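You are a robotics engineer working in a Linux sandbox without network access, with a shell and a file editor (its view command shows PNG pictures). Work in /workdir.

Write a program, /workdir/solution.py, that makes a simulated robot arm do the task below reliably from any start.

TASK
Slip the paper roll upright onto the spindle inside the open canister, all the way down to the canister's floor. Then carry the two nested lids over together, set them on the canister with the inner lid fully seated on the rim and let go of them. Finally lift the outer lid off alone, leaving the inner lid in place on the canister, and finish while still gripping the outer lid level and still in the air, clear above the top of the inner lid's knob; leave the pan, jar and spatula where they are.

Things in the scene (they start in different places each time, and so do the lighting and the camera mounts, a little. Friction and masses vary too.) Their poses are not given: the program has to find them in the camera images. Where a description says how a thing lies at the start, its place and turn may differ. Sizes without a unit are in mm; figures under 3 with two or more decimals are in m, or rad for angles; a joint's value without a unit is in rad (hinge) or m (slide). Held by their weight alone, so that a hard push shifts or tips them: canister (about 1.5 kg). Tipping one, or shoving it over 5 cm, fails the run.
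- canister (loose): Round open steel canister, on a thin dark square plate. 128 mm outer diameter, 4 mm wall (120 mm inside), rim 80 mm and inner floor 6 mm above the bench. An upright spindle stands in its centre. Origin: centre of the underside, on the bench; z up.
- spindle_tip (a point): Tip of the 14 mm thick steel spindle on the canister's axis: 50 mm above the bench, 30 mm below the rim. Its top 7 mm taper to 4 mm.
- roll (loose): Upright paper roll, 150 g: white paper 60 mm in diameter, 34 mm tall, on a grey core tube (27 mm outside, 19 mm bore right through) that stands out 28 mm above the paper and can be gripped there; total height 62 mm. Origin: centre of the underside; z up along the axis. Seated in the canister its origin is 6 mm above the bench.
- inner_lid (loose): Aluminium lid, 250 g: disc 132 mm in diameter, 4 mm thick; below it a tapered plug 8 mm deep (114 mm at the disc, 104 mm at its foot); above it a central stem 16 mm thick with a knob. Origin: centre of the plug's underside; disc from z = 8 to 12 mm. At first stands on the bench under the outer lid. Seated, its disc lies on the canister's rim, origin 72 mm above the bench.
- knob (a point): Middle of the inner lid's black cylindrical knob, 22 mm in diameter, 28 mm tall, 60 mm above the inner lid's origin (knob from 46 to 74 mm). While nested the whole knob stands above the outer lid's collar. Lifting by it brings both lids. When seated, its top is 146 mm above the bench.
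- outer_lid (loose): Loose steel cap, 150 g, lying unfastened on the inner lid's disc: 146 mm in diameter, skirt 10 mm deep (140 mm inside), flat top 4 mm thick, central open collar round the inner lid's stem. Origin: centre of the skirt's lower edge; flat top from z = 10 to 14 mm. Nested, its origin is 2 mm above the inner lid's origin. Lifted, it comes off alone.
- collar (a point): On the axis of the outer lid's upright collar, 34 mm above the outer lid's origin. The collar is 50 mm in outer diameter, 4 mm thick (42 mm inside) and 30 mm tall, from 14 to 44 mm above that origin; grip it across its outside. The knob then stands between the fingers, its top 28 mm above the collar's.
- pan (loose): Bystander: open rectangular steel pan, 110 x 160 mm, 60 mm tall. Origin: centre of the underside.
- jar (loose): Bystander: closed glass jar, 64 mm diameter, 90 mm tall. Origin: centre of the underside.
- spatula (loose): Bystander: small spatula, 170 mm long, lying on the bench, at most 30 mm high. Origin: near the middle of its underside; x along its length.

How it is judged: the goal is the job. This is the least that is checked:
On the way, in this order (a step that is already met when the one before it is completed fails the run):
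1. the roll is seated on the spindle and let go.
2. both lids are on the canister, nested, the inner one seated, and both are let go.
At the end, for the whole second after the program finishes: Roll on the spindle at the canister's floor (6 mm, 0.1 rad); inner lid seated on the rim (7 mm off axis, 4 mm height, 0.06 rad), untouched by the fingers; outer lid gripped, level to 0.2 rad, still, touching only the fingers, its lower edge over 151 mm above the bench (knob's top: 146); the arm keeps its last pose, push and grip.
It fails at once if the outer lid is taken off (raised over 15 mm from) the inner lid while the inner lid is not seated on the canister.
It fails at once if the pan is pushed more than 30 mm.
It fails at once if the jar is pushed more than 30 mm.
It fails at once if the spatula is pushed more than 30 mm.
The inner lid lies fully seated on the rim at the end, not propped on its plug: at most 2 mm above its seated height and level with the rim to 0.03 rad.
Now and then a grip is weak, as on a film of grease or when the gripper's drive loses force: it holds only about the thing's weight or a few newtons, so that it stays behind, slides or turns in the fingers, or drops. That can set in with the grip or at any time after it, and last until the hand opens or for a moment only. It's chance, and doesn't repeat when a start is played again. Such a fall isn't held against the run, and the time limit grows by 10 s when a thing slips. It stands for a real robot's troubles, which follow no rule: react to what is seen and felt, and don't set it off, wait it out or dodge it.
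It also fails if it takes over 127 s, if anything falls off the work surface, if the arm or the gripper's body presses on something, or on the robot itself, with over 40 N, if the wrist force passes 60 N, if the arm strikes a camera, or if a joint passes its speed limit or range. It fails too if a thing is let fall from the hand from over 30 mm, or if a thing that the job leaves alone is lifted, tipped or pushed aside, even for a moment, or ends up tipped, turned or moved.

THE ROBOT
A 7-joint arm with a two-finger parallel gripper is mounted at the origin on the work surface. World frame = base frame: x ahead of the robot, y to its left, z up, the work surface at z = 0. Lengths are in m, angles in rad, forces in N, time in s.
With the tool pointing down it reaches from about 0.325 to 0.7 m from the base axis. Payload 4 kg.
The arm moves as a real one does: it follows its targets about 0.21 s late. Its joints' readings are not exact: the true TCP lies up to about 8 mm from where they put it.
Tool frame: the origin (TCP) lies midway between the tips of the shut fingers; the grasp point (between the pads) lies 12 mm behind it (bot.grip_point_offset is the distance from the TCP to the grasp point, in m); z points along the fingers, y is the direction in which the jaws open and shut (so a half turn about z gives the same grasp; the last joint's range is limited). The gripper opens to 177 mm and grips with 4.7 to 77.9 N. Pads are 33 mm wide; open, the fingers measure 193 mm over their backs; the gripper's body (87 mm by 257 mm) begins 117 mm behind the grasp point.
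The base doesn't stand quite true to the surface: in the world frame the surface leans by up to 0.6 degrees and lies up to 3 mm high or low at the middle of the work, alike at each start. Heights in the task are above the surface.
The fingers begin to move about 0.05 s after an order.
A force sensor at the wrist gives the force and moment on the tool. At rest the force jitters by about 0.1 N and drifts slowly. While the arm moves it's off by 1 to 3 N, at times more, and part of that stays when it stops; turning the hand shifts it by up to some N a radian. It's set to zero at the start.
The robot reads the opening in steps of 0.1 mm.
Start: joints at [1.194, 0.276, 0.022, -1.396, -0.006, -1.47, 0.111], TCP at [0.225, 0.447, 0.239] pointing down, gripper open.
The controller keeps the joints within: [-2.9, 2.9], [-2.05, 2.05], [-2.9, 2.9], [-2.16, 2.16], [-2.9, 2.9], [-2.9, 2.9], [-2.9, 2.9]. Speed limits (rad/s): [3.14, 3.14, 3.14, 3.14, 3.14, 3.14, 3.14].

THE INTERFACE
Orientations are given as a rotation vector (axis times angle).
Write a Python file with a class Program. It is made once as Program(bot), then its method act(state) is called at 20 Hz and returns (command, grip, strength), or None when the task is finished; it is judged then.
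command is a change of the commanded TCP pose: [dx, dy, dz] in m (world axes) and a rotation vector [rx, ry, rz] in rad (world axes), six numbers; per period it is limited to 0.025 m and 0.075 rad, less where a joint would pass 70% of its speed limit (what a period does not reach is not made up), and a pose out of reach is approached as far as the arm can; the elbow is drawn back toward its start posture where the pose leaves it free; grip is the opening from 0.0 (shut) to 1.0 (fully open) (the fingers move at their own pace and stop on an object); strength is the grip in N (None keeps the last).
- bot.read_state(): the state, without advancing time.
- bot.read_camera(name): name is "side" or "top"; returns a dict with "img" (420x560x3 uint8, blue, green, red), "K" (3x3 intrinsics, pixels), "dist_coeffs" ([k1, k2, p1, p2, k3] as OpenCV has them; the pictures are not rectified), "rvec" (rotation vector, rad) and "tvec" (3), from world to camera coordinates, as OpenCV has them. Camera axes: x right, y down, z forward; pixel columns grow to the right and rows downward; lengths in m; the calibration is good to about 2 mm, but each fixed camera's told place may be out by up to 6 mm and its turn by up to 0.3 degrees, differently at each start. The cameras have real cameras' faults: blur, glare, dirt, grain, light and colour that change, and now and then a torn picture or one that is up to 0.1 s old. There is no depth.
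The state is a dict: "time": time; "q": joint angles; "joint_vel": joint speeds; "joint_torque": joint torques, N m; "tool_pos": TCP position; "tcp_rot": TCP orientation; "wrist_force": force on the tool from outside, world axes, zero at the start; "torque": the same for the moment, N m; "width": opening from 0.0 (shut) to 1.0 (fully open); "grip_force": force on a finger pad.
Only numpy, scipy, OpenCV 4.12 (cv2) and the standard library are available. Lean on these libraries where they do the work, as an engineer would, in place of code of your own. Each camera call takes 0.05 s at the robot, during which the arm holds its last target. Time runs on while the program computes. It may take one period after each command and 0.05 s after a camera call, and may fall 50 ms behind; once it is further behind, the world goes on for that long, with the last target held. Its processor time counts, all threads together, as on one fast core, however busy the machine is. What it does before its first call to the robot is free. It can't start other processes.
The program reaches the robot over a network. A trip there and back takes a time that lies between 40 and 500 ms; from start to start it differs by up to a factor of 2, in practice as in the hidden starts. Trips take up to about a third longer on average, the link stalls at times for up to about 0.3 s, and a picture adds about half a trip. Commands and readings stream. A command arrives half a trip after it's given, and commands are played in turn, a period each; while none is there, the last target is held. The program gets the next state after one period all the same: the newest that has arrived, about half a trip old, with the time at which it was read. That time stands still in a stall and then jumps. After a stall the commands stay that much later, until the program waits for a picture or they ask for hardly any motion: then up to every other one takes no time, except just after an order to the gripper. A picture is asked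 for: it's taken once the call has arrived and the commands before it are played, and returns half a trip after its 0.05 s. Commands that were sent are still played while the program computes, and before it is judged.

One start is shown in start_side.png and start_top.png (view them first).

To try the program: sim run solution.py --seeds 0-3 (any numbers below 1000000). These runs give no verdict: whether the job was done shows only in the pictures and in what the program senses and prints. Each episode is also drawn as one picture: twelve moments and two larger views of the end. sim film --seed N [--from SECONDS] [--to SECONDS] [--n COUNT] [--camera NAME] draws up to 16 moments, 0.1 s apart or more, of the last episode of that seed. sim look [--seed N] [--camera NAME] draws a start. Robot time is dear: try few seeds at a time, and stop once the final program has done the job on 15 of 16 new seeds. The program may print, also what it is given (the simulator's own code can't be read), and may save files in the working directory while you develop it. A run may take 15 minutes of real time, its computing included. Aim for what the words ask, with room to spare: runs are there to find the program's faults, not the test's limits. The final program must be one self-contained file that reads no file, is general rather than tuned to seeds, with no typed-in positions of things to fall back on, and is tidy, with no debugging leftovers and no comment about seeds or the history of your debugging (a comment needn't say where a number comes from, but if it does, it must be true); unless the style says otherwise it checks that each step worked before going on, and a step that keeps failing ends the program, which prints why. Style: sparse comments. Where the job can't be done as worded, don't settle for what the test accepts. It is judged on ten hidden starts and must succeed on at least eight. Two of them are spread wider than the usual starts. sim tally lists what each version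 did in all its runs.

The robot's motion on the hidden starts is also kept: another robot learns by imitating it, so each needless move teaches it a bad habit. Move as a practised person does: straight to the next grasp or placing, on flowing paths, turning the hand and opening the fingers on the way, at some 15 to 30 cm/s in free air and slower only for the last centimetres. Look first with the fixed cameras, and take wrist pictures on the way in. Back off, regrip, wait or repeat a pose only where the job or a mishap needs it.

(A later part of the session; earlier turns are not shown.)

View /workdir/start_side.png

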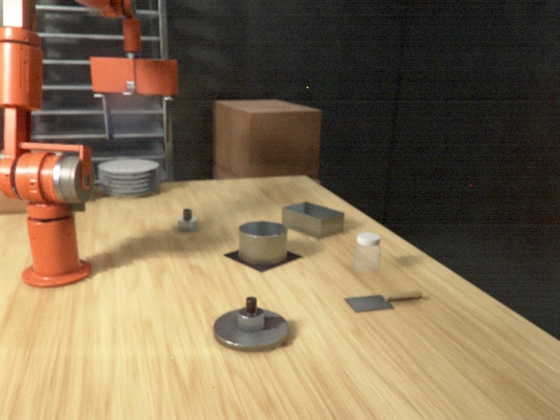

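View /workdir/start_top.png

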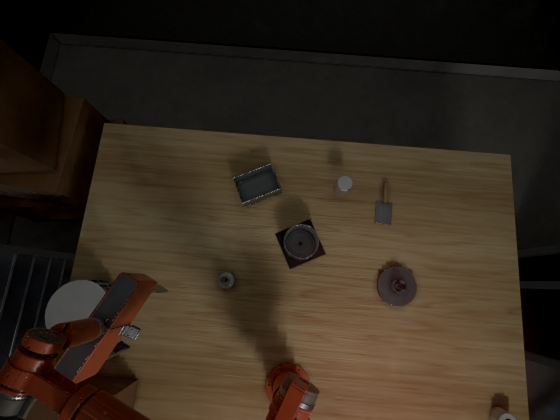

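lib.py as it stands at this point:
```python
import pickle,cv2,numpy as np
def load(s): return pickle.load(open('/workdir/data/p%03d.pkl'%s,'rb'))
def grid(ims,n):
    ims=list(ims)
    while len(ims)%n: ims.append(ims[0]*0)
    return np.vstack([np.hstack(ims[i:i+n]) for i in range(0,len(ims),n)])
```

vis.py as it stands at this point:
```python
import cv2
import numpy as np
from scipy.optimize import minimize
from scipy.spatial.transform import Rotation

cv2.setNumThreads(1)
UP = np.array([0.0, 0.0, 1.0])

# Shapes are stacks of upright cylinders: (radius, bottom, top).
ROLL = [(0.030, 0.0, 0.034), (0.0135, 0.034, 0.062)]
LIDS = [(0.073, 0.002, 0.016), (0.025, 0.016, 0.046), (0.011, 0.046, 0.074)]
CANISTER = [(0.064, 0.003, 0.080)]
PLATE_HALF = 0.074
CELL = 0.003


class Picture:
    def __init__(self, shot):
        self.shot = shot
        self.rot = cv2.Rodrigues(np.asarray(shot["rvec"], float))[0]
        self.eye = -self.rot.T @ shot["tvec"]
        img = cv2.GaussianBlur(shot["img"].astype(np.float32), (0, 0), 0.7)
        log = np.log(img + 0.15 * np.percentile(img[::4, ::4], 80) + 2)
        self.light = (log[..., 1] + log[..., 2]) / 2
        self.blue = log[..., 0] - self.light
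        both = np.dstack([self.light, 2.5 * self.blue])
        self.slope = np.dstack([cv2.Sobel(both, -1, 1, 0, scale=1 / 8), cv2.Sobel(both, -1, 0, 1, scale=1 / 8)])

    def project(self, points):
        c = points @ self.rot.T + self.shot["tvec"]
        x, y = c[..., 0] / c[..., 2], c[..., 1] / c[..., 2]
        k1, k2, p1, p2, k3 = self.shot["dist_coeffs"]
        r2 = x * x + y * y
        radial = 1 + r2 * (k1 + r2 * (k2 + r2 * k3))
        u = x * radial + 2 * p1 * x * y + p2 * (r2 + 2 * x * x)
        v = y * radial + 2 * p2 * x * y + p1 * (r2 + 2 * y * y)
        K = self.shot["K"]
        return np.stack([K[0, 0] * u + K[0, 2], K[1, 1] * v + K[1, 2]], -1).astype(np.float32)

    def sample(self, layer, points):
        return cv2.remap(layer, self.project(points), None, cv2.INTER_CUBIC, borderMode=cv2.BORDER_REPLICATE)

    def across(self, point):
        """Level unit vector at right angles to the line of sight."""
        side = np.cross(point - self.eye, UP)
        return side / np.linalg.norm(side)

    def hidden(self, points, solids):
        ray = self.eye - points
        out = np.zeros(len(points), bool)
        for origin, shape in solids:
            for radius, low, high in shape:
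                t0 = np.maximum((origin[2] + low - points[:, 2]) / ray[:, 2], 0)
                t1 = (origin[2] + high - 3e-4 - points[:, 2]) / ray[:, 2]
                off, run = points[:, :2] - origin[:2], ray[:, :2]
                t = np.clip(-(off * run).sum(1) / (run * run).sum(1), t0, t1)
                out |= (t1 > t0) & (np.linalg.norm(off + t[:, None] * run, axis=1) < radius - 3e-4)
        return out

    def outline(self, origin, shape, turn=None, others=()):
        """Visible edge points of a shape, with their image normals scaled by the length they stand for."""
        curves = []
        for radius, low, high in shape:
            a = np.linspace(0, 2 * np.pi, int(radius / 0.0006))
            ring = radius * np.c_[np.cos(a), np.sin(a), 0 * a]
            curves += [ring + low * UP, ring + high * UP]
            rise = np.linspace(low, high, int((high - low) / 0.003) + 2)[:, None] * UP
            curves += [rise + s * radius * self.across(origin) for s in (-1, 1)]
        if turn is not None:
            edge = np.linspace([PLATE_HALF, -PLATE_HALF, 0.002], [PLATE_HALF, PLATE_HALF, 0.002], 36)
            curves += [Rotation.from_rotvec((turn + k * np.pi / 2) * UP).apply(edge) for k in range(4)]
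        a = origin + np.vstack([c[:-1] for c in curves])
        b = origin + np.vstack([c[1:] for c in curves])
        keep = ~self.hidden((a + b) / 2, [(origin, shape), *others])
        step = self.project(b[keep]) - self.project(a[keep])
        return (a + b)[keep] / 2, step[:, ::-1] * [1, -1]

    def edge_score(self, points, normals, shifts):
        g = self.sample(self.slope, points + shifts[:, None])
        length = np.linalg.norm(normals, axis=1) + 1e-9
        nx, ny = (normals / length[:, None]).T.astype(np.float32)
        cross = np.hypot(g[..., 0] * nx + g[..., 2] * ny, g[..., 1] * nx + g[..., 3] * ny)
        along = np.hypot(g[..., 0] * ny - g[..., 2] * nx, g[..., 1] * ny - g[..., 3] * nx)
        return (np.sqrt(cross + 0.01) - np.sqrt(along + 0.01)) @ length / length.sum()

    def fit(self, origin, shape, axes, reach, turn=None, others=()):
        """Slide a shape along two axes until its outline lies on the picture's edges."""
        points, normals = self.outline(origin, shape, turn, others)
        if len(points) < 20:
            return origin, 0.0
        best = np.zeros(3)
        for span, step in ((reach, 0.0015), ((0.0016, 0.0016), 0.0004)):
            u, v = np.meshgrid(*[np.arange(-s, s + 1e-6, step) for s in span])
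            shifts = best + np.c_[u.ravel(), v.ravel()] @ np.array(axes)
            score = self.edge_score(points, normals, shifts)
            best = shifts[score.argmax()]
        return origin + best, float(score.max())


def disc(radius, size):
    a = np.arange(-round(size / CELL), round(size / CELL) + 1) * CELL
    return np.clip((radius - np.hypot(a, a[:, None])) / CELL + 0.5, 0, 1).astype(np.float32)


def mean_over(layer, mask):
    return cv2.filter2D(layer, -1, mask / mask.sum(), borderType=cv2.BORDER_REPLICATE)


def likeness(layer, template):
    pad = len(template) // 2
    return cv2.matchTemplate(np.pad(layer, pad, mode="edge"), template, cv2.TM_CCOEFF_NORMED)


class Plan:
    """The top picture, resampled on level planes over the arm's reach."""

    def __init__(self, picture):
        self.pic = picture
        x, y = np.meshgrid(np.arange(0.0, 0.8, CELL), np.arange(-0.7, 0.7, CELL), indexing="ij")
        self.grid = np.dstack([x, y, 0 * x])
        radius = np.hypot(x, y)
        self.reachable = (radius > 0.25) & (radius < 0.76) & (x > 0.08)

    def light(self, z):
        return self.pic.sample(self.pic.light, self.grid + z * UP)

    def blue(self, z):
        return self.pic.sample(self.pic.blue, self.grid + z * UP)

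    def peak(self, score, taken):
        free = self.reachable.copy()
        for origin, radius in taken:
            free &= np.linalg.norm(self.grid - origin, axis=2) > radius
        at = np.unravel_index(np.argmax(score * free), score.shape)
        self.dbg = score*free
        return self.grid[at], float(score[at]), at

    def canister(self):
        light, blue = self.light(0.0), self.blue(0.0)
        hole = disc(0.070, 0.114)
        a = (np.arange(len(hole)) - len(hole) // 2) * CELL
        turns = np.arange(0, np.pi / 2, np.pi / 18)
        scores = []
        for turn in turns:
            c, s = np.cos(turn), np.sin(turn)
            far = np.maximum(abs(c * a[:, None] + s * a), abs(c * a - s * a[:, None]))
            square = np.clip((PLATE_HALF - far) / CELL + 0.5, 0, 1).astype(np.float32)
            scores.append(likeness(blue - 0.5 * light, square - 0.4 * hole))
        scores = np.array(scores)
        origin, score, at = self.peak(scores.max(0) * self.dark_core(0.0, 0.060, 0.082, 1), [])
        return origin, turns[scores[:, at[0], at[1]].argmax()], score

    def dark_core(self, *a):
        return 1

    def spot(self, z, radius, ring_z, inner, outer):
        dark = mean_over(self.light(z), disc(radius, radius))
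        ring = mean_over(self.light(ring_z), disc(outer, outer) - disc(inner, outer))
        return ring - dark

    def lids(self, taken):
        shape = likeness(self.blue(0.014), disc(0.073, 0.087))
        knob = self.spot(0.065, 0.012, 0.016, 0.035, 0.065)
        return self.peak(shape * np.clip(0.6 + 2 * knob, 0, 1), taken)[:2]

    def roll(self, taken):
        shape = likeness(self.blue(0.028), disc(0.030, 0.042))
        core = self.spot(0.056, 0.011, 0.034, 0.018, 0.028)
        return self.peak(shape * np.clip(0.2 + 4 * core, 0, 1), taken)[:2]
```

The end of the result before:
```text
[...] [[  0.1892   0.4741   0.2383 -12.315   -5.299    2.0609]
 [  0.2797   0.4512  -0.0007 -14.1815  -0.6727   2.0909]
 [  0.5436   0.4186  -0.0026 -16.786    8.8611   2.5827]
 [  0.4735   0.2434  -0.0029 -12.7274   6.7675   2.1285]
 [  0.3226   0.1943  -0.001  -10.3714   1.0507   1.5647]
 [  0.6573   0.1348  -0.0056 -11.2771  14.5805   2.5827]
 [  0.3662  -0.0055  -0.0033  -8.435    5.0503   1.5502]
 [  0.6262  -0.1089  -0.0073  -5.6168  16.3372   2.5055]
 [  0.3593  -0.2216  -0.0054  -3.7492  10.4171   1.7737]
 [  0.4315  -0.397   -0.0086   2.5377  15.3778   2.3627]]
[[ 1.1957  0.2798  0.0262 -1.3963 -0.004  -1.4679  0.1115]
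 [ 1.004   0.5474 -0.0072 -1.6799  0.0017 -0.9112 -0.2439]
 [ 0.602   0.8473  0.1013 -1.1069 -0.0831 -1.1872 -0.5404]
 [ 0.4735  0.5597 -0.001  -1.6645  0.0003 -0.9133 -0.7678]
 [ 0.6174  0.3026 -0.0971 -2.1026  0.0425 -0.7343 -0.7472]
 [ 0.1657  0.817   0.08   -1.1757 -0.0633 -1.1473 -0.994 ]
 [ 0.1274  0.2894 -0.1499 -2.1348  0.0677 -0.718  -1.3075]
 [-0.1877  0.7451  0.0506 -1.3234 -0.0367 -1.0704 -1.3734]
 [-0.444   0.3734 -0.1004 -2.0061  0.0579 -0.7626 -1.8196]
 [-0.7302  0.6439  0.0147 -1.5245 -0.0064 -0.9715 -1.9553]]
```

```bash
cd /workdir; python3 - <<'E'
from lib import *
from scipy.spatial.transform import Rotation as R
from scipy.optimize import least_squares
import itertools
np.set_printoptions(precision=4,suppress=True,linewidth=200)
log,_=pickle.load(open('logs/c0.0296.pkl','rb'))
Q=np.array([l[3]['q'] for l in log[::8]]);P=np.array([l[3]['tool_pos'] for l in log[::8]]);RR=R.from_rotvec([l[3]['tcp_rot'] for l in log[::8]])
def fk(Q,L,sg,rot=False):
    r=R.identity(len(Q)); p=np.zeros((len(Q),3)); L=L.reshape(-1,3)
    for i in range(7):
        ax=np.array([0,0,sg[i]]) if i%2==0 else np.array([0,sg[i],0.])
        if i%2: p=p+r.apply(L[i//2])
        r=r*R.from_rotvec(Q[:,i:i+1]*ax)
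    return r if rot else p+r.apply(L[3])
c=sorted((np.abs((fk(Q,np.zeros(12),sg,1).inv()*RR).as_matrix().std(0)).max(),sg) for sg in itertools.product([1,-1],repeat=7)); print(c[:3]); sg=c[0][1]
s=least_squares(lambda L:np.r_[(fk(Q,L,sg)-P).ravel(),L*1e-4],np.zeros(12)); L=s.x; print(L,np.abs(s.fun).max())
off=log[0][3]['q']-np.array([1.194, 0.276, 0.022, -1.396, -0.006, -1.47, 0.111])
Q=np.array([log[0][3]['q']]+[log[i][3]['q'] for i in range(len(log)) if log[i][0]=='touch' and (i+1==len(log) or log[i+1][0]!='touch')])
X=fk(Q,L,sg);D=fk(Q-off,L,sg)-X
print(np.c_[X,D*1e3, (X[:,0]*D[:,1]-X[:,1]*D[:,0])/(X[:,:2]**2).sum(1), (X*D)[:,:2].sum(1)/np.hypot(X[:,0],X[:,1])*1e3])
E
```

```text
[(np.float64(3.409389416409142e-16), (1, 1, 1, -1, 1, -1, 1)), (np.float64(0.004224083101646272), (1, -1, 1, 1, 1, 1, 1)), (np.float64(0.02752156026206242), (-1, -1, -1, 1, -1, 1, -1))]
[-0.      0.0656  0.2339 -0.     -0.0658  0.4486 -0.     -0.0526  0.3753 -0.     -0.      0.3888] 4.4858002260611765e-05
[[ 0.2218  0.449   0.2362  2.9581 -2.428   2.2633 -0.0074 -0.8668]
 [ 0.3328  0.4177 -0.0005  3.1957 -2.2776  2.484  -0.0073  0.21  ]
 [ 0.5828  0.3777 -0.0019  2.6967 -3.7719  3.1417 -0.0067  0.2115]
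 [ 0.5028  0.1977 -0.0028  1.651  -3.6028  2.5059 -0.0073  0.2179]
 [ 0.3528  0.1477 -0.0023  1.3082 -2.5784  1.7667 -0.0075  0.2108]
 [ 0.6728  0.0877 -0.0046  0.8131 -4.5172  3.0848 -0.0068  0.2223]
 [ 0.3628 -0.0523 -0.004  -0.1813 -2.7301  1.6945 -0.0074  0.21  ]
 [ 0.6228 -0.1523 -0.0064 -0.8346 -4.381   2.9367 -0.0069  0.2298]
 [ 0.3328 -0.2523 -0.0058 -1.7075 -2.6209  1.9507 -0.0075  0.2227]
 [ 0.4028 -0.4223 -0.008  -2.8681 -3.0626  2.6986 -0.0072  0.2367]]
```

```bash
cd /workdir; python3 - <<'E'
t=open('vis.py').read()
pic=t[t.index('class Picture'):t.index('def disc')]
open('part_pic.txt','w').write(pic)
E
cat > head.txt <<'E'
"""Put the roll on the spindle, seat both lids on the canister, then lift the outer lid off."""
import cv2
import numpy as np
from scipy.spatial.transform import Rotation

cv2.setNumThreads(1)

DT = 0.05
UP = np.array([0.0, 0.0, 1.0])
LEVEL = np.eye(3)[:2]
FULL_GAP = 0.177
TRIES = 4

# Rig calibration: the true TCP is the read one, turned about the base and raised.
ARM_TURN = Rotation.from_rotvec(-0.0072 * UP)
ARM_RISE = 0.0025 * UP
BENCH = np.array([-0.0048, 0.0084, 0.0004])

# Shapes are stacks of upright cylinders: (radius, bottom, top).
ROLL = [(0.030, 0.0, 0.034), (0.0135, 0.034, 0.062)]
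LIDS = [(0.073, 0.002, 0.016), (0.025, 0.016, 0.046), (0.011, 0.046, 0.074)]
CANISTER = [(0.064, 0.003, 0.080)]
PLATE_HALF = 0.074
FLOOR, SPINDLE_TIP, RIM, LID_SEAT = 0.006, 0.050, 0.080, 0.072

# Fingertip heights above the underside of what is gripped.
CORE_GRIP, KNOB_GRIP, COLLAR_GRIP = 0.041, 0.052, 0.025
CARRY = 0.106
CELL = 0.003


class Slip(Exception):
    pass


class Stuck(Exception):
    pass


def on_bench(point):
    return np.array([point[0], point[1], BENCH @ [point[0], point[1], 1]])


def true_pos(reading):
    return ARM_TURN.apply(np.array(reading)) + ARM_RISE


E
cat > tail.txt <<'E'
def disc(radius, size):
    a = np.arange(-round(size / CELL), round(size / CELL) + 1) * CELL
    return np.clip((radius - np.hypot(a, a[:, None])) / CELL + 0.5, 0, 1).astype(np.float32)


def mean_over(layer, mask):
    return cv2.filter2D(layer, -1, mask / mask.sum(), borderType=cv2.BORDER_REPLICATE)


def likeness(layer, template):
    return cv2.matchTemplate(np.pad(layer, len(template) // 2, mode="edge"), template, cv2.TM_CCOEFF_NORMED)


class Plan:
    """Finds things in the top picture, resampled on level planes. Steel and paper are bluer than wood."""

    def __init__(self, picture):
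        self.pic = picture
        x, y = np.meshgrid(np.arange(0.0, 0.84, CELL), np.arange(-0.72, 0.72, CELL), indexing="ij")
        self.grid = np.dstack([x, y, BENCH[0] * x + BENCH[1] * y + BENCH[2]])
        radius = np.hypot(x, y)
        self.reachable = (radius > 0.28) & (radius < 0.77) & (x > 0.06)

    def light(self, z):
        return self.pic.sample(self.pic.light, self.grid + z * UP)

    def blue(self, z):
        return self.pic.sample(self.pic.blue, self.grid + z * UP)

    def peak(self, score, taken=()):
        free = self.reachable.copy()
        for origin, radius in taken:
            free &= np.linalg.norm((self.grid - origin)[..., :2], axis=2) > radius
        at = np.unravel_index(np.argmax(score * free), score.shape)
        return at, score[at]

    def dark_centre(self, z, radius, ring_z, inner, outer):
        ring = mean_over(self.light(ring_z), disc(outer, outer) - disc(inner, outer))
        return ring - mean_over(self.light(z), disc(radius, radius))

    def canister(self):
        layer = self.blue(0.0) - 0.5 * self.light(0.0)
        body = disc(0.070, 0.114)
        a = (np.arange(len(body)) - len(body) // 2) * CELL
        turns = np.arange(0, np.pi / 2, np.pi / 18)
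        scores = []
        for c, s in zip(np.cos(turns), np.sin(turns)):
            far = np.maximum(abs(c * a[:, None] + s * a), abs(c * a - s * a[:, None]))
            plate = np.clip((PLATE_HALF - far) / CELL + 0.5, 0, 1).astype(np.float32)
            scores.append(likeness(layer, plate - 0.4 * body))
        scores = np.array(scores)
        at, score = self.peak(scores.max(0))
        if score < 0.7:
            return None
        turn = turns[scores[:, at[0], at[1]].argmax()]
        origin, _ = self.pic.fit(self.grid[at], CANISTER, LEVEL, (0.009, 0.009), turn)
        turn = max(turn + np.linspace(-0.12, 0.12, 13),
                   key=lambda t: self.pic.edge_score(*self.pic.outline(origin, CANISTER, t), np.zeros((1, 3)))[0])
        return self.pic.fit(origin, CANISTER, LEVEL, (0.003, 0.003), turn)[0], turn

    def lids(self, taken):
        shape = likeness(self.blue(0.014), disc(0.073, 0.087))
        knob = self.dark_centre(0.065, 0.012, 0.016, 0.035, 0.065)
        at, score = self.peak(shape * np.clip(0.6 + 2 * knob, 0, 1), taken)
        return self.pic.fit(self.grid[at], LIDS, LEVEL, (0.006, 0.006))[0] if score > 0.7 else None

    def roll(self, taken):
        shape = likeness(self.blue(0.028), disc(0.030, 0.042))
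        core = self.dark_centre(0.056, 0.011, 0.034, 0.018, 0.028)
        at, score = self.peak(shape * np.clip(0.2 + 4 * core, 0, 1), taken)
        return self.pic.fit(self.grid[at], ROLL, LEVEL, (0.006, 0.006))[0] if score > 0.7 else None


def round_corners(points):
    dense = [points[0]]
    for a, b, c in zip(points, points[1:], points[2:]):
        ends = []
        for other in (a, c):
            leg = other - b
            length = np.linalg.norm(leg) + 1e-9
            upright = abs(leg[2]) > 0.9 * length
            cut = min(0.05, length) if upright else min(0.08 + 0.15 * length, length / 2)
            ends.append(b + leg * cut / length)
        t = np.linspace(0, 1, 40)[:, None]
        dense.extend((1 - t) ** 2 * ends[0] + 2 * t * (1 - t) * b + t * t * ends[1])
    return np.array(dense + [points[-1]])


def trajectory(points, speed=0.28, end_speed=0.0, accel=0.9):
    """One target per period along the rounded path, easing into its last centimetres."""
    dense = round_corners(points)
    arc = np.r_[0, np.cumsum(np.linalg.norm(np.diff(dense, axis=0), axis=1))] + 1e-9 * np.arange(len(dense))
    s, ds = np.linspace(0, arc[-1], max(int(arc[-1] / 0.003), 8), retstep=True)
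    path = np.column_stack([np.interp(s, arc, d) for d in dense.T])
    bend = np.linalg.norm(np.gradient(np.gradient(path, ds, axis=0), ds, axis=0), axis=1)
    v = np.minimum(np.minimum(speed, np.sqrt(1.3 / (bend + 1e-6))), 0.04 + 5 * (s[-1] - s))
    v[0], v[-1] = 0.0, end_speed
    for i in range(1, len(v)):
        v[i] = min(v[i], np.sqrt(v[i - 1] ** 2 + 2 * accel * ds))
    for i in range(len(v) - 2, -1, -1):
        v[i] = min(v[i], np.sqrt(v[i + 1] ** 2 + 2 * accel * ds))
    when = np.r_[0, np.cumsum(2 * ds / (v[1:] + v[:-1]))]
    ticks = np.linspace(0, when[-1], int(np.ceil(when[-1] / DT)) + 1)[1:]
    return np.column_stack([np.interp(ticks, when, d) for d in path.T])


def arch(start, goal, height):
    """Waypoints up to a height above the bench, across, round the base if need be, and down."""
    a, b = (on_bench(p) + height * UP for p in (start, goal))
    if start[2] > a[2] - 0.003:
        a, points = start, []
    else:
        points = [a]
    run = (b - a)[:2]
    if np.linalg.norm(run) < 0.003:
        return [goal]
    near = a + (b - a) * np.clip(-(a[:2] @ run) / (run @ run), 0.3, 0.7)
    radius = np.hypot(*near[:2])
    if radius < 0.37:
        points.append(np.r_[near[:2] * 0.41 / radius, near[2]])
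    return points + ([b, goal] if goal[2] < b[2] - 0.003 else [goal])


class Program:
    def __init__(self, bot):
        self.bot = bot
        self.gap, self.strength = FULL_GAP, 20.0
        self.held = None
        self.forces = []
        self.script = self.run()

    def act(self, state):
        self.state = state
        self.forces = self.forces[-7:] + [np.array(state["wrist_force"])]
        try:
            return next(self.script, None)
        except Stuck as reason:
            print("Stopped:", reason)
            return None

    @property
    def tcp(self):
        return true_pos(self.state["tool_pos"])

    @property
    def width(self):
        return self.state["width"] * FULL_GAP

    def look(self, name):
        picture = Picture(self.bot.read_camera(name))
        self.state = self.bot.read_state()
        return picture

    def step(self, target, turn=(0.0, 0.0, 0.0)):
        if self.held and self.width < self.held - 0.004:
            raise Slip("it left the fingers")
        move = ARM_TURN.apply(target - self.target, inverse=True)
        self.target = target
        return np.r_[move, turn], self.gap / FULL_GAP, self.strength

    def hold(self, periods):
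        for _ in range(periods):
            yield self.step(self.target)

    def move(self, waypoints, hand=None, **limits):
        targets = trajectory([self.target, *waypoints], **limits)
        turn = np.zeros(3) if hand is None else (hand * self.hand.inv()).as_rotvec()
        done = np.sin(np.pi / 2 * np.clip(np.linspace(0, 1.3, len(targets) + 1), 0, 1)) ** 2
        for target, share in zip(targets, np.diff(done)):
            command = self.step(target, turn * share)
            self.hand = Rotation.from_rotvec(turn * share) * self.hand
            yield command

    def grip(self, size, strength):
        yield from self.hold(3)
        self.gap, self.strength = 0.0, strength
        last = FULL_GAP
        for _ in range(40):
            yield from self.hold(1)
            if self.width < size - 0.006:
                break
            if self.width < size + 0.003 and (self.state["grip_force"] > 0.5 * strength or abs(self.width - last) < 2e-4):
                self.held = self.width
                return
            last = self.width
        raise Slip("the fingers did not close on it")

    def release(self, gap):
        self.held, self.gap = None, gap
        yield from self.hold(3)

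    def lower(self, goal, slow, rest):
        """Go down to goal, creeping through the height bands in slow. True if something stopped the hand."""
        speed = 0.015
        for _ in range(240):
            self.push = self.forces[-1] - rest
            if self.push[2] > 4.0 and self.forces[-2][2] - rest[2] > 2.5 and self.tcp[2] < slow[0][0] + 0.02:
                yield self.step(np.r_[self.target[:2], self.tcp[2] - 0.0003])
                return True
            if self.tcp[2] < goal[2] + 0.0006:
                return False
            z, lowest, limit = self.target[2], goal[2], 0.12
            for top, bottom in slow:
                if z > bottom:
                    limit = min(limit, 0.016 + 7 * max(z - top, 0))
                if self.tcp[2] > top - 0.003:
                    lowest = max(lowest, top - 0.011)
            speed = min(limit, speed + 0.6 * DT)
            aside = (goal - self.target)[:2]
            aside *= min(0.5, 0.002 / (np.linalg.norm(aside) + 1e-9))
            new = np.r_[self.target[:2] + aside, min(z, max(z - speed * DT, lowest))]
            speed = (z - new[2]) / DT
            yield self.step(new)
        raise Stuck("the hand does not come down")

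    def survey(self):
        for _ in range(TRIES):
            plan = Plan(self.look("top"))
            found = plan.canister()
            if found is None:
                continue
            self.canister, self.plate_turn = found
            self.lids = plan.lids([(self.canister, 0.11)])
            if self.lids is None:
                continue
            self.roll = plan.roll([(self.canister, 0.085), (self.lids, 0.09)])
            if self.roll is not None:
                break
        else:
            raise Stuck("cannot find the canister, the lids and the roll in the top picture")
        side = self.look("side")
        # The jaws close across the side camera's view, so it sees how far they shift what they grip.
        self.across = side.across(self.canister)
        self.along = np.cross(UP, self.across)
        self.upright = Rotation.from_matrix(np.c_[self.along, self.across, -UP])
        seen, _ = side.fit(self.canister, CANISTER, [self.across, UP], (0.021, 0.018), self.plate_turn,
                           [(self.lids, LIDS), (self.roll, ROLL)])
        self.side_error = seen - self.canister
        self.shift = 0.5 * (self.side_error @ self.across) * self.across

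    def pick(self, origin, height, size, strength):
        self.gap = size + 0.04
        yield from self.move(arch(self.target, origin + self.shift + height * UP, 0.135), self.upright)
        yield from self.grip(size, strength)

    def aim_roll(self):
        """Measure the held roll against the canister; returns how far it has slid down in the fingers."""
        side = self.look("side")
        hang = self.tcp - CORE_GRIP * UP
        axes = [self.across, UP]
        can, _ = side.fit(self.canister + self.side_error, CANISTER, axes, (0.006, 0.006), self.plate_turn,
                          [(hang + self.side_error, ROLL), (self.lids + self.side_error, LIDS)])
        guess = hang - self.shift + can - self.canister
        roll, score = side.fit(guess, ROLL, axes, (0.012, 0.012), None, [(can, CANISTER)])
        self.note("aim", roll - guess, score, can - self.canister - self.side_error)
        self.shift = self.shift - ((roll - guess) @ self.across) * self.across
        return (guess - roll)[2]

    def place_roll(self):
        yield from self.pick(self.roll, CORE_GRIP, 0.027, 15.0)
        over = self.canister + self.shift + (CORE_GRIP + 0.074) * UP
        yield from self.move(arch(self.target, over, CARRY + CORE_GRIP))
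        yield from self.hold(4)
        slid = self.aim_roll()
        rest = np.median(self.forces[-3:], axis=0)
        base = self.canister + self.shift + CORE_GRIP * UP + self.inject(0)
        tip, floor = base[2] + SPINDLE_TIP, base[2] + FLOOR
        touched = yield from self.lower(base + (FLOOR - 0.0015) * UP, [(tip + 0.002, tip - 0.008), (floor + 0.002, floor - 0.01)], rest)
        self.note("roll", touched, self.tcp[2] - floor, self.push)
        if self.tcp[2] > floor + 0.02:
            yield from self.hold(15)
            raise Stuck("missed")
        yield from self.release(0.055)

    def place_lids(self):
        yield from self.pick(self.lids, KNOB_GRIP, 0.022, 22.0)
        base = self.canister + self.shift + KNOB_GRIP * UP + self.inject(1)
        yield from self.move(arch(self.target, base + (RIM + 0.006) * UP, CARRY + KNOB_GRIP), end_speed=0.03)
        rest = np.median(self.forces, axis=0)
        seat = base[2] + LID_SEAT
        touched = yield from self.lower(base + (LID_SEAT - 0.0015) * UP, [(base[2] + RIM, seat - 0.01)], rest)
        self.note("lids", touched, self.tcp[2] - seat, self.push)
        yield from self.release(0.082)

    def lift_outer_lid(self):
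        yield from self.hold(2)
        collar = self.canister + self.shift + (LID_SEAT + COLLAR_GRIP) * UP
        yield from self.move([collar])
        yield from self.grip(0.050, 25.0)
        yield from self.move([collar + 0.1 * UP], speed=0.2)
        yield from self.hold(10)
        self.look("side")

    def note(self, *a):
        pass

    def inject(self, k):
        return 0

    def run(self):
        # The controller starts with its target on the true pose and then steers the readings to it.
        self.target = true_pos(self.tcp)
        self.hand = Rotation.from_rotvec(self.state["tcp_rot"])
        self.survey()
        try:
            yield from self.place_roll()
            yield from self.place_lids()
            yield from self.lift_outer_lid()
        except Slip as e:
            self.note("slip", e)
            self.held = None
            yield from self.hold(20)
            self.look("side")
            yield from self.move(arch(self.target, np.array([0.22, 0.45, 0.24]), 0.2))
            yield from self.hold(10)
            self.look("side"); self.look("top")
E
cat head.txt part_pic.txt tail.txt > solution.py; rm head.txt part_pic.txt tail.txt
cat > wrap.txt <<'E'

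import pickle, sys
np.set_printoptions(precision=4, suppress=True, linewidth=200)
_P = Program
class Program(_P):
    def __init__(s, bot):
        super().__init__(bot); s.log = []; s.pics = []
    def tag(s):
        g = s.script; n = []
        while g is not None and getattr(g, 'gi_frame', None): n.append(g.gi_code.co_name); g = g.gi_yieldfrom
        return '/'.join(n[1:])
    def look(s, name):
        p = super().look(name); s.pics.append((name, sys._getframe(1).f_code.co_name, p.shot, s.state, {k: getattr(s, k, None) for k in ('canister','plate_turn','lids','roll','side_error','shift','across','target')})); return p
    def note(s, *a): print('%.1f' % s.state['time'], *[round(float(x),4) if isinstance(x,(float,np.floating)) else x for x in a])
    def act(s, st):
        try: c = super().act(st)
        except Exception:
            import traceback; print(traceback.format_exc()); c = None
        s.log.append((s.tag(), s.target.copy(), s.gap, st))
        if c is None or len(s.log) % 100 == 0:
            k = '%.5f' % s.pics[0][2]['tvec'][0]
            if c is None or len(s.log) == 100: print('key', k)
            pickle.dump((s.log, s.pics), open('/workdir/logs/k%s.pkl' % k, 'wb'))
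        return c
E
cat > go.sh <<'E'
#!/bin/bash
# go.sh seeds [extra file]
cd /workdir; cat solution.py wrap.txt $2 > dev.py
sim run dev.py --seeds $1 > run.log
python3 - <<'P'
import re,os
t=open('run.log').read()
for b in re.split(r'(?m)^(?=seed \d+:)',t)[1:]:
    m=re.search(r'key (\S+)',b)
    if m and os.path.exists('logs/k%s.pkl'%m[1]): os.rename('logs/k%s.pkl'%m[1],'logs/r%s.pkl'%re.match(r'seed (\d+)',b)[1])
print(re.sub(r'(?m)^ *(key .*|printed:)\n','',t).replace("peaks (forces smoothed over 0.04 s; joint_speed as a share of its limit): ",""))
P
E
chmod +x go.sh; ./go.sh 2-9
```

```text
seed 2: ran (18.88 s, 0.42 s of it while the program computed)
  {'wrist_N': 18.07, 'joint_speed': 0.22}
    6.0 aim [ 0.0036 -0.0012 -0.0004] 0.0751 [ 0.0004 -0.0001  0.0004]
    8.1 roll True 0.0006 [-0.7038 -0.1435  6.5128]
    14.2 lids True 0.0007 [-2.0259  0.3596  9.4289]
seed 3: ran (20.09 s, 0.34 s of it while the program computed)
  {'wrist_N': 18.22, 'joint_speed': 0.22}
    6.3 aim [ 0.0014 -0.0005 -0.0015] 0.087 [ 0.0004 -0.0001 -0.    ]
    8.6 roll True 0.0004 [-3.1726  1.6369  9.2438]
    15.3 lids True 0.0008 [-1.4175  0.7466 12.5371]
seed 4: ran (21.65 s, 0.32 s of it while the program computed)
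  {'wrist_N': 12.57, 'joint_speed': 0.23}
    7.2 aim [-0.0017  0.0008  0.0011] 0.1311 [0.     0.     0.0004]
    9.7 roll True 0.0005 [-2.2662  0.1578  5.2627]
    13.6 slip it left the fingers
seed 5: ran (23.02 s, 0.44 s of it while the program computed)
  {'wrist_N': 17.54, 'joint_speed': 0.25}
    7.9 aim [-0.0051  0.0022 -0.0015] 0.0874 [ 0.  0. -0.]
    10.4 roll True -0.0003 [-3.7431  3.9744  5.6121]
    18.1 lids True 0.0006 [-0.8829  0.433   7.406 ]
seed 6: ran (21.02 s, 0.23 s of it while the program computed)
  {'wrist_N': 14.55, 'joint_speed': 0.24}
    7.6 aim [ 0.0021 -0.001   0.0008] 0.1097 [ 0.      0.     -0.0004]
    10.2 roll True -0.0003 [-2.2819 -0.0795  5.2769]
    15.9 lids True 0.0006 [ 0.6537 -0.1843  5.1927]
seed 7: ran (22.44 s, 0.28 s of it while the program computed)
  {'wrist_N': 15.42, 'joint_speed': 0.22}
    7.1 aim [-0.0038  0.0016 -0.0004] 0.1276 [-0.0004  0.0002 -0.    ]
    9.6 roll True 0.0003 [-1.3129  0.3823  5.3872]
    14.3 slip it left the fingers
seed 8: ran (22.07 s, 0.19 s of it while the program computed)
  {'wrist_N': 15.33, 'joint_speed': 0.3}
    9.0 aim [ 0.0011 -0.0002  0.0019] 0.118 [0.     0.     0.0004]
    11.6 roll True -0.0004 [-0.1404  0.9254  6.0185]
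    17.2 lids True 0.0008 [-1.4717 -2.1807 11.4217]
seed 9: ran (22.52 s, 0.23 s of it while the program computed)
  {'wrist_N': 14.1, 'joint_speed': 0.25}
    8.7 aim [-0.0006  0.0003  0.0011] 0.1072 [ 0.      0.     -0.0004]
    10.9 roll True -0.0001 [-0.669   0.3061  4.6215]
    17.7 lids True 0.0007 [0.1475 0.8238 6.7749]
seed 2 drawn, picture: /workdir/pics/film_33_2.png
seed 3 drawn, picture: /workdir/pics/film_33_3.png
seed 4 drawn, picture: /workdir/pics/film_33_4.png
seed 5 drawn, picture: /workdir/pics/film_33_5.png
seed 6 drawn, picture: /workdir/pics/film_33_6.png
seed 7 drawn, picture: /workdir/pics/film_33_7.png
seed 8 drawn, picture: /workdir/pics/film_33_8.png
seed 9 drawn, picture: /workdir/pics/film_33_9.png
8 run
```

```bash
cd /workdir; cat > show.py <<'E'
import sys
from lib import *
np.set_printoptions(precision=1,suppress=True,linewidth=200)
log,pics=pickle.load(open('logs/r%s.pkl'%sys.argv[1],'rb')); a,b=float(sys.argv[2]),float(sys.argv[3]); n=int(sys.argv[4]) if len(sys.argv)>4 else 1
from solution import true_pos
for tag,cmd,gap,st in log[::n]:
    if a<=st['time']<=b: print(tag[-22:],'%.2f'%st['time'],cmd*1e3,true_pos(st['tool_pos'])*1e3,st['wrist_force'],(st['torque']*1e3).round(),'%.1f %.1f'%(st['width']*177,st['grip_force']))
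E
python3 show.py 4 12.2 14.2; python3 show.py 7 12.7 14.8
```

View /workdir/pics/film_33_4.png

View /workdir/pics/film_33_7.png

```text
ce_lids/pick/grip/hold 12.20 [ 470.5 -363.2   47.1] [ 471.1 -364.2   77.1] [ 0.3  0.2 -0.5] [7. 8. 6.] 62.0 0.0
ce_lids/pick/grip/hold 12.27 [ 470.5 -363.2   47.1] [ 470.5 -365.3   68.7] [ 0.4  0.4 -0.6] [-20.   6.   5.] 62.0 0.0
ce_lids/pick/grip/hold 12.30 [ 470.5 -363.2   47.1] [ 470.4 -365.2   64.8] [-0.4 -0.1 -0.9] [11. -4.  2.] 62.0 0.0
ce_lids/pick/grip/hold 12.30 [ 470.5 -363.2   47.1] [ 470.4 -365.2   64.8] [-0.4 -0.1 -0.9] [11. -4.  2.] 62.0 0.0
ce_lids/pick/grip/hold 12.43 [ 470.5 -363.2   47.1] [ 470.  -364.8   54.5] [-0.1 -0.2 -0.7] [10. 10.  6.] 62.0 0.0
ce_lids/pick/grip/hold 12.46 [ 470.5 -363.2   47.1] [ 470.  -364.6   52.8] [ 0.4 -0.  -0.6] [11.  0.  6.] 62.0 0.0
ce_lids/pick/grip/hold 12.51 [ 470.5 -363.2   47.1] [ 470.  -364.4   51. ] [ 0.5 -0.1 -0.1] [17. -1.  6.] 62.0 0.0
ce_lids/pick/grip/hold 12.56 [ 470.5 -363.2   47.1] [ 470.1 -364.1   49.8] [ 0.1  0.  -0.3] [ 7. 12.  2.] 58.8 0.0
ce_lids/pick/grip/hold 12.60 [ 470.5 -363.2   47.1] [ 470.3 -363.8   49.1] [ 0.1  0.5 -0.1] [18. 12.  5.] 52.5 0.0
ce_lids/pick/grip/hold 12.65 [ 470.5 -363.2   47.1] [ 470.5 -363.4   48.5] [0.5 0.4 0.3] [ 8.  3. -1.] 43.6 0.0
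ce_lids/pick/grip/hold 12.70 [ 470.5 -363.2   47.1] [ 470.8 -362.9   48.1] [0.4 0.5 0.3] [ 43. -22.   1.] 33.9 0.0
ce_lids/pick/grip/hold 12.75 [ 470.5 -363.2   47.1] [ 470.8 -363.    47.8] [-0.3  0.1  0.3] [-23. -48.   6.] 24.0 0.4
place_lids/move 12.78 [ 470.5 -363.2   48.9] [ 471.3 -363.4   47.7] [ 1.4 -0.4  2.8] [30. 48. -4.] 21.5 22.0
place_lids/move 12.83 [ 470.5 -363.2   51.5] [ 471.3 -363.4   47.7] [1.1 0.1 2.1] [117. -33.  17.] 21.5 22.0
place_lids/move 12.88 [ 470.5 -363.2   56.8] [ 471.3 -363.4   47.7] [1.1 0.4 3.2] [165. -71.  14.] 21.5 22.0
place_lids/move 12.90 [ 470.5 -363.2   64.3] [ 471.3 -363.4   47.7] [1.2 0.6 3.9] [209. -94.  13.] 21.5 22.0
place_lids/move 12.95 [ 470.5 -363.2   73.9] [ 471.3 -363.4   47.7] [1.2 0.8 4.9] [ 283. -144.   15.] 21.5 22.0
place_lids/move 13.07 [ 470.5 -363.2   85.7] [ 471.2 -363.8   47.3] [1.4 0.8 3.8] [ 218. -145.   11.] 21.5 22.0
place_lids/move 13.12 [ 470.5 -363.2   98.6] [ 471.1 -363.9   47.2] [1.3 0.7 3.4] [ 209. -127.    9.] 21.5 22.0
place_lids/move 13.17 [ 470.8 -362.7  109.6] [ 471.  -364.1   47.1] [1.3 0.8 3.5] [ 209. -138.    6.] 21.5 22.0
place_lids/move 13.22 [ 472.6 -359.8  118.9] [ 471.  -364.1   47. ] [1.3 0.9 3.6] [ 210. -128.   15.] 21.5 22.0
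place_lids/move 13.27 [ 476.2 -354.4  127.3] [ 470.9 -364.2   46.9] [1.2 0.8 3.8] [ 209. -131.    9.] 21.5 22.0
place_lids/move 13.31 [ 481.6 -346.   134.8] [ 470.9 -364.3   46.9] [1.2 1.1 3.8] [ 235. -102.   15.] 21.5 22.0
place_lids/move 13.36 [ 488.3 -335.7  140.7] [ 470.9 -364.3   46.9] [1.3 0.9 3.6] [ 222. -143.   11.] 21.5 22.0
place_lids/move 13.42 [ 495.4 -324.8  144.8] [ 470.  -363.9   46.9] [ 2.5 -0.5  0.4] [-214. -388.    5.] 21.5 22.0
place_lids/move 13.47 [ 502.6 -313.6  147.9] [ 467.2 -362.2   47.5] [ 0.3 -0.1 -4.9] [-10. -23.   6.] 21.4 22.0
place_lids/move 13.51 [ 509.9 -302.3  150.1] [ 465.  -360.8   50.3] [-0.2  0.3 -5. ] [ 2. -1. -4.] 21.4 22.0
place_lids/move 13.56 [ 517.3 -290.9  151.6] [ 464.8 -360.7   56.6] [-0.4  0.7 -5. ] [ 79. 126.   1.] 21.3 22.0
place_lids/move 13.61 [ 524.7 -279.5  152.7] [ 466.  -361.5   65.3] [ 0.2  1.2 -4.3] [  5. -79.  14.] 20.6 21.9
hold 13.62 [ 524.7 -279.5  152.7] [ 466.3 -361.7   68.6] [-0.1  1.6 -2.9] [52.  8.  8.] 16.9 0.0
hold 13.68 [ 524.7 -279.5  152.7] [ 467.2 -362.5   79.3] [-0.7  0.9  0.5] [-16.  -7.   0.] 5.9 0.0
hold 13.72 [ 524.7 -279.5  152.7] [ 468.  -362.8   89.9] [ 0.3 -0.4  0.5] [-20. -28.   7.] 2.0 0.0
hold 13.74 [ 524.7 -279.5  152.7] [ 468.2 -362.7   93.3] [-0.3 -0.8  0.1] [-21.  -8.  -0.] 1.5 0.0
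hold 13.79 [ 524.7 -279.5  152.7] [ 468.7 -362.1  103. ] [-0.1 -0.9  0.1] [ -2. -11.   4.] 0.5 0.0
hold 13.90 [ 524.7 -279.5  152.7] [ 472.2 -355.7  121.9] [-0.7 -0.5  0.3] [-98. 107.   6.] 0.5 0.0
hold 13.95 [ 524.7 -279.5  152.7] [ 477.4 -348.4  128.9] [-0.9 -1.3  0.2] [-103.   85.    6.] 0.5 0.0
hold 14.00 [ 524.7 -279.5  152.7] [ 484.4 -338.3  134.4] [-1.  -0.1  1.3] [-97.  79.   5.] 0.5 0.0
hold 14.05 [ 524.7 -279.5  152.7] [ 492.5 -327.   138.7] [0.2 1.  0.3] [  3. -22.   3.] 0.5 0.0
hold 14.10 [ 524.7 -279.5  152.7] [ 500.  -315.7  142.2] [ 1.1  1.5 -0.3] [-2.  5.  7.] 0.5 0.0
hold 14.16 [ 524.7 -279.5  152.7] [ 508.4 -302.9  145.2] [1.8 2.6 0.2] [175. -95.   5.] 0.5 0.0
ce_lids/pick/grip/hold 12.72 [ 523.8 -335.2   47.1] [ 524.8 -334.2   66.1] [-0.4  0.1 -0.2] [14. 19.  6.] 62.0 0.0
ce_lids/pick/grip/hold 12.78 [ 523.8 -335.2   47.1] [ 524.4 -334.6   60.8] [-0.3 -0.1 -0.4] [-2. 16.  2.] 62.0 0.0
ce_lids/pick/grip/hold 12.82 [ 523.8 -335.2   47.1] [ 524.2 -334.9   56.7] [-0.1  0.4 -0.2] [ 8. 13.  1.] 62.0 0.0
ce_lids/pick/grip/hold 12.83 [ 523.8 -335.2   47.1] [ 524.1 -334.9   56.1] [-0.2  0.5 -0.4] [11. 14. -0.] 62.0 0.0
ce_lids/pick/grip/hold 12.84 [ 523.8 -335.2   47.1] [ 524.1 -335.    55.6] [-0.2  0.7 -0.2] [ 7. 19. -0.] 62.0 0.0
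ce_lids/pick/grip/hold 12.89 [ 523.8 -335.2   47.1] [ 523.9 -335.1   52.8] [-0.5  0.3  0.1] [21. 11.  2.] 62.0 0.0
ce_lids/pick/grip/hold 12.94 [ 523.8 -335.2   47.1] [ 523.7 -335.4   50.9] [-0.8  0.2 -0. ] [ 9. 33. 10.] 62.0 0.0
ce_lids/pick/grip/hold 13.03 [ 523.8 -335.2   47.1] [ 523.8 -335.4   48.9] [-0.3  0.2  0. ] [ 8. 30.  4.] 55.3 0.0
ce_lids/pick/grip/hold 13.08 [ 523.8 -335.2   47.1] [ 523.9 -335.2   48.3] [-0.2  0.   0.3] [11. 25.  7.] 46.6 0.0
ce_lids/pick/grip/hold 13.19 [ 523.8 -335.2   47.1] [ 524.5 -334.3   47.6] [ 0.2 -0.1  0. ] [ 5. 49.  0.] 25.7 0.2
place_lids/move 13.24 [ 523.8 -335.2   48.9] [ 524.4 -334.2   47.4] [0.3 0.8 2.6] [319. 117.  12.] 21.5 22.0
place_lids/move 13.30 [ 523.8 -335.2   51.6] [ 524.4 -334.2   47.4] [-0.1  1.5  2.8] [417. 195.  10.] 21.5 22.0
place_lids/move 13.35 [ 523.8 -335.2   56.9] [ 524.4 -334.4   47.4] [0.1 1.6 4.1] [483. 132.   4.] 21.5 22.0
place_lids/move 13.40 [ 523.8 -335.2   64.5] [ 524.4 -334.5   47.4] [0.  1.8 5. ] [558.  91.   5.] 21.5 22.0
place_lids/move 13.45 [ 523.8 -335.2   74.3] [ 524.1 -335.1   46.9] [0.9 0.2 1.1] [159. -70.   4.] 21.5 17.5
place_lids/move 13.50 [ 523.8 -335.2   86.3] [ 523.9 -335.4   46.9] [0.6 0.8 1.5] [212. -67.  -3.] 21.5 16.8
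place_lids/move 13.53 [ 523.8 -335.2   99.1] [ 523.9 -335.5   46.8] [0.7 0.5 1.3] [189. -88.  12.] 21.5 16.7
place_lids/move 13.57 [ 524.  -334.5  109.9] [ 523.8 -335.7   46.7] [0.8 0.5 1.3] [182. -93.   8.] 21.5 16.7
place_lids/move 13.62 [ 525.2 -331.1  119.1] [ 523.8 -335.8   46.7] [0.8 0.6 1.4] [166. -80.   4.] 21.5 16.7
place_lids/move 13.66 [ 527.4 -324.6  127.3] [ 523.7 -335.9   46.6] [0.6 0.4 1.4] [161. -75.   9.] 21.5 16.7
place_lids/move 13.71 [ 530.7 -314.8  134.6] [ 523.7 -336.1   46.5] [0.5 0.3 1.3] [141. -65.  10.] 21.5 16.7
place_lids/move 13.76 [ 534.7 -303.   140.4] [ 523.6 -336.2   46.4] [0.6 0.  1.4] [121. -50.   3.] 21.5 16.7
place_lids/move 13.84 [ 538.9 -290.5  144.5] [ 523.6 -336.3   46.3] [0.4 0.1 1.5] [ 88. -40.   9.] 21.5 16.7
place_lids/move 13.89 [ 543.2 -277.8  147.5] [ 523.5 -336.3   46.2] [0.5 0.  1.5] [ 62. -24.   2.] 21.5 16.7
place_lids/move 13.95 [ 547.6 -264.9  149.8] [ 523.5 -336.4   46.2] [ 0.2 -0.   1.4] [51.  5. -0.] 21.5 16.7
place_lids/move 14.00 [ 552.  -252.   151.4] [ 523.5 -336.4   46.1] [ 0.3 -0.   1.4] [34. 15.  1.] 21.5 16.7
place_lids/move 14.05 [ 556.4 -239.   152.6] [ 523.5 -336.4   46.1] [ 0.5 -0.3  1.1] [-24.  21.   3.] 21.5 16.7
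place_lids/move 14.07 [ 560.8 -226.   153.4] [ 523.4 -336.3   46.2] [ 1.6 -1.3 -1.4] [-187. -235.   -7.] 21.5 16.7
place_lids/move 14.12 [ 565.2 -212.9  153.8] [ 521.7 -335.    47.5] [-0.3  0.3 -3.1] [ -9. -23.   3.] 21.5 16.7
place_lids/move 14.18 [ 569.6 -199.9  154. ] [ 520.4 -334.1   51.6] [-0.5  0.3 -2.5] [ 22. -11.   6.] 21.5 16.7
place_lids/move 14.22 [ 574.  -186.8  154.1] [ 520.3 -334.    57.1] [-1.3  0.3 -2. ] [17. 19.  2.] 21.4 16.7
place_lids/move 14.27 [ 578.5 -173.8  154.2] [ 520.3 -334.2   65.6] [-1.1  0.5 -1.7] [ 92. 146.   1.] 20.7 16.6
hold 14.32 [ 578.5 -173.8  154.2] [ 520.8 -334.6   75.5] [-0.3 -0.3 -0.9] [-13. -18.  -2.] 8.5 0.0
hold 14.38 [ 578.5 -173.8  154.2] [ 521.8 -334.8   89.4] [ 0.4  0.4 -0.3] [-20.   1.   6.] 2.0 0.0
hold 14.43 [ 578.5 -173.8  154.2] [ 522.1 -334.4   99.3] [-0.2 -0.2 -0.1] [-20. -12.   9.] 0.7 0.0
hold 14.47 [ 578.5 -173.8  154.2] [ 522.2 -333.5  107.2] [-0.8 -0.6 -0.3] [-10. -10.   4.] 0.5 0.0
hold 14.53 [ 578.5 -173.8  154.2] [ 522.4 -331.   116. ] [-1.2 -0.9 -0.8] [-141.   83.   -2.] 0.5 0.0
hold 14.57 [ 578.5 -173.8  154.2] [ 524.2 -324.8  124. ] [-0.6 -0.9  0.1] [-142.   85.    4.] 0.5 0.0
hold 14.59 [ 578.5 -173.8  154.2] [ 525.2 -321.9  126.4] [-0.1 -0.9  0.1] [-147.   85.   -1.] 0.5 0.0
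hold 14.61 [ 578.5 -173.8  154.2] [ 526.3 -318.7  128.6] [-1.  -0.9 -0.9] [-133.   69.    2.] 0.5 0.0
hold 14.66 [ 578.5 -173.8  154.2] [ 530.8 -306.9  134.3] [-1.8 -0.7 -0.1] [-117.   83.   -5.] 0.5 0.0
hold 14.71 [ 578.5 -173.8  154.2] [ 536.4 -293.9  138.9] [-0.3  0.1  0.7] [ 20. -21.   6.] 0.5 0.0
```

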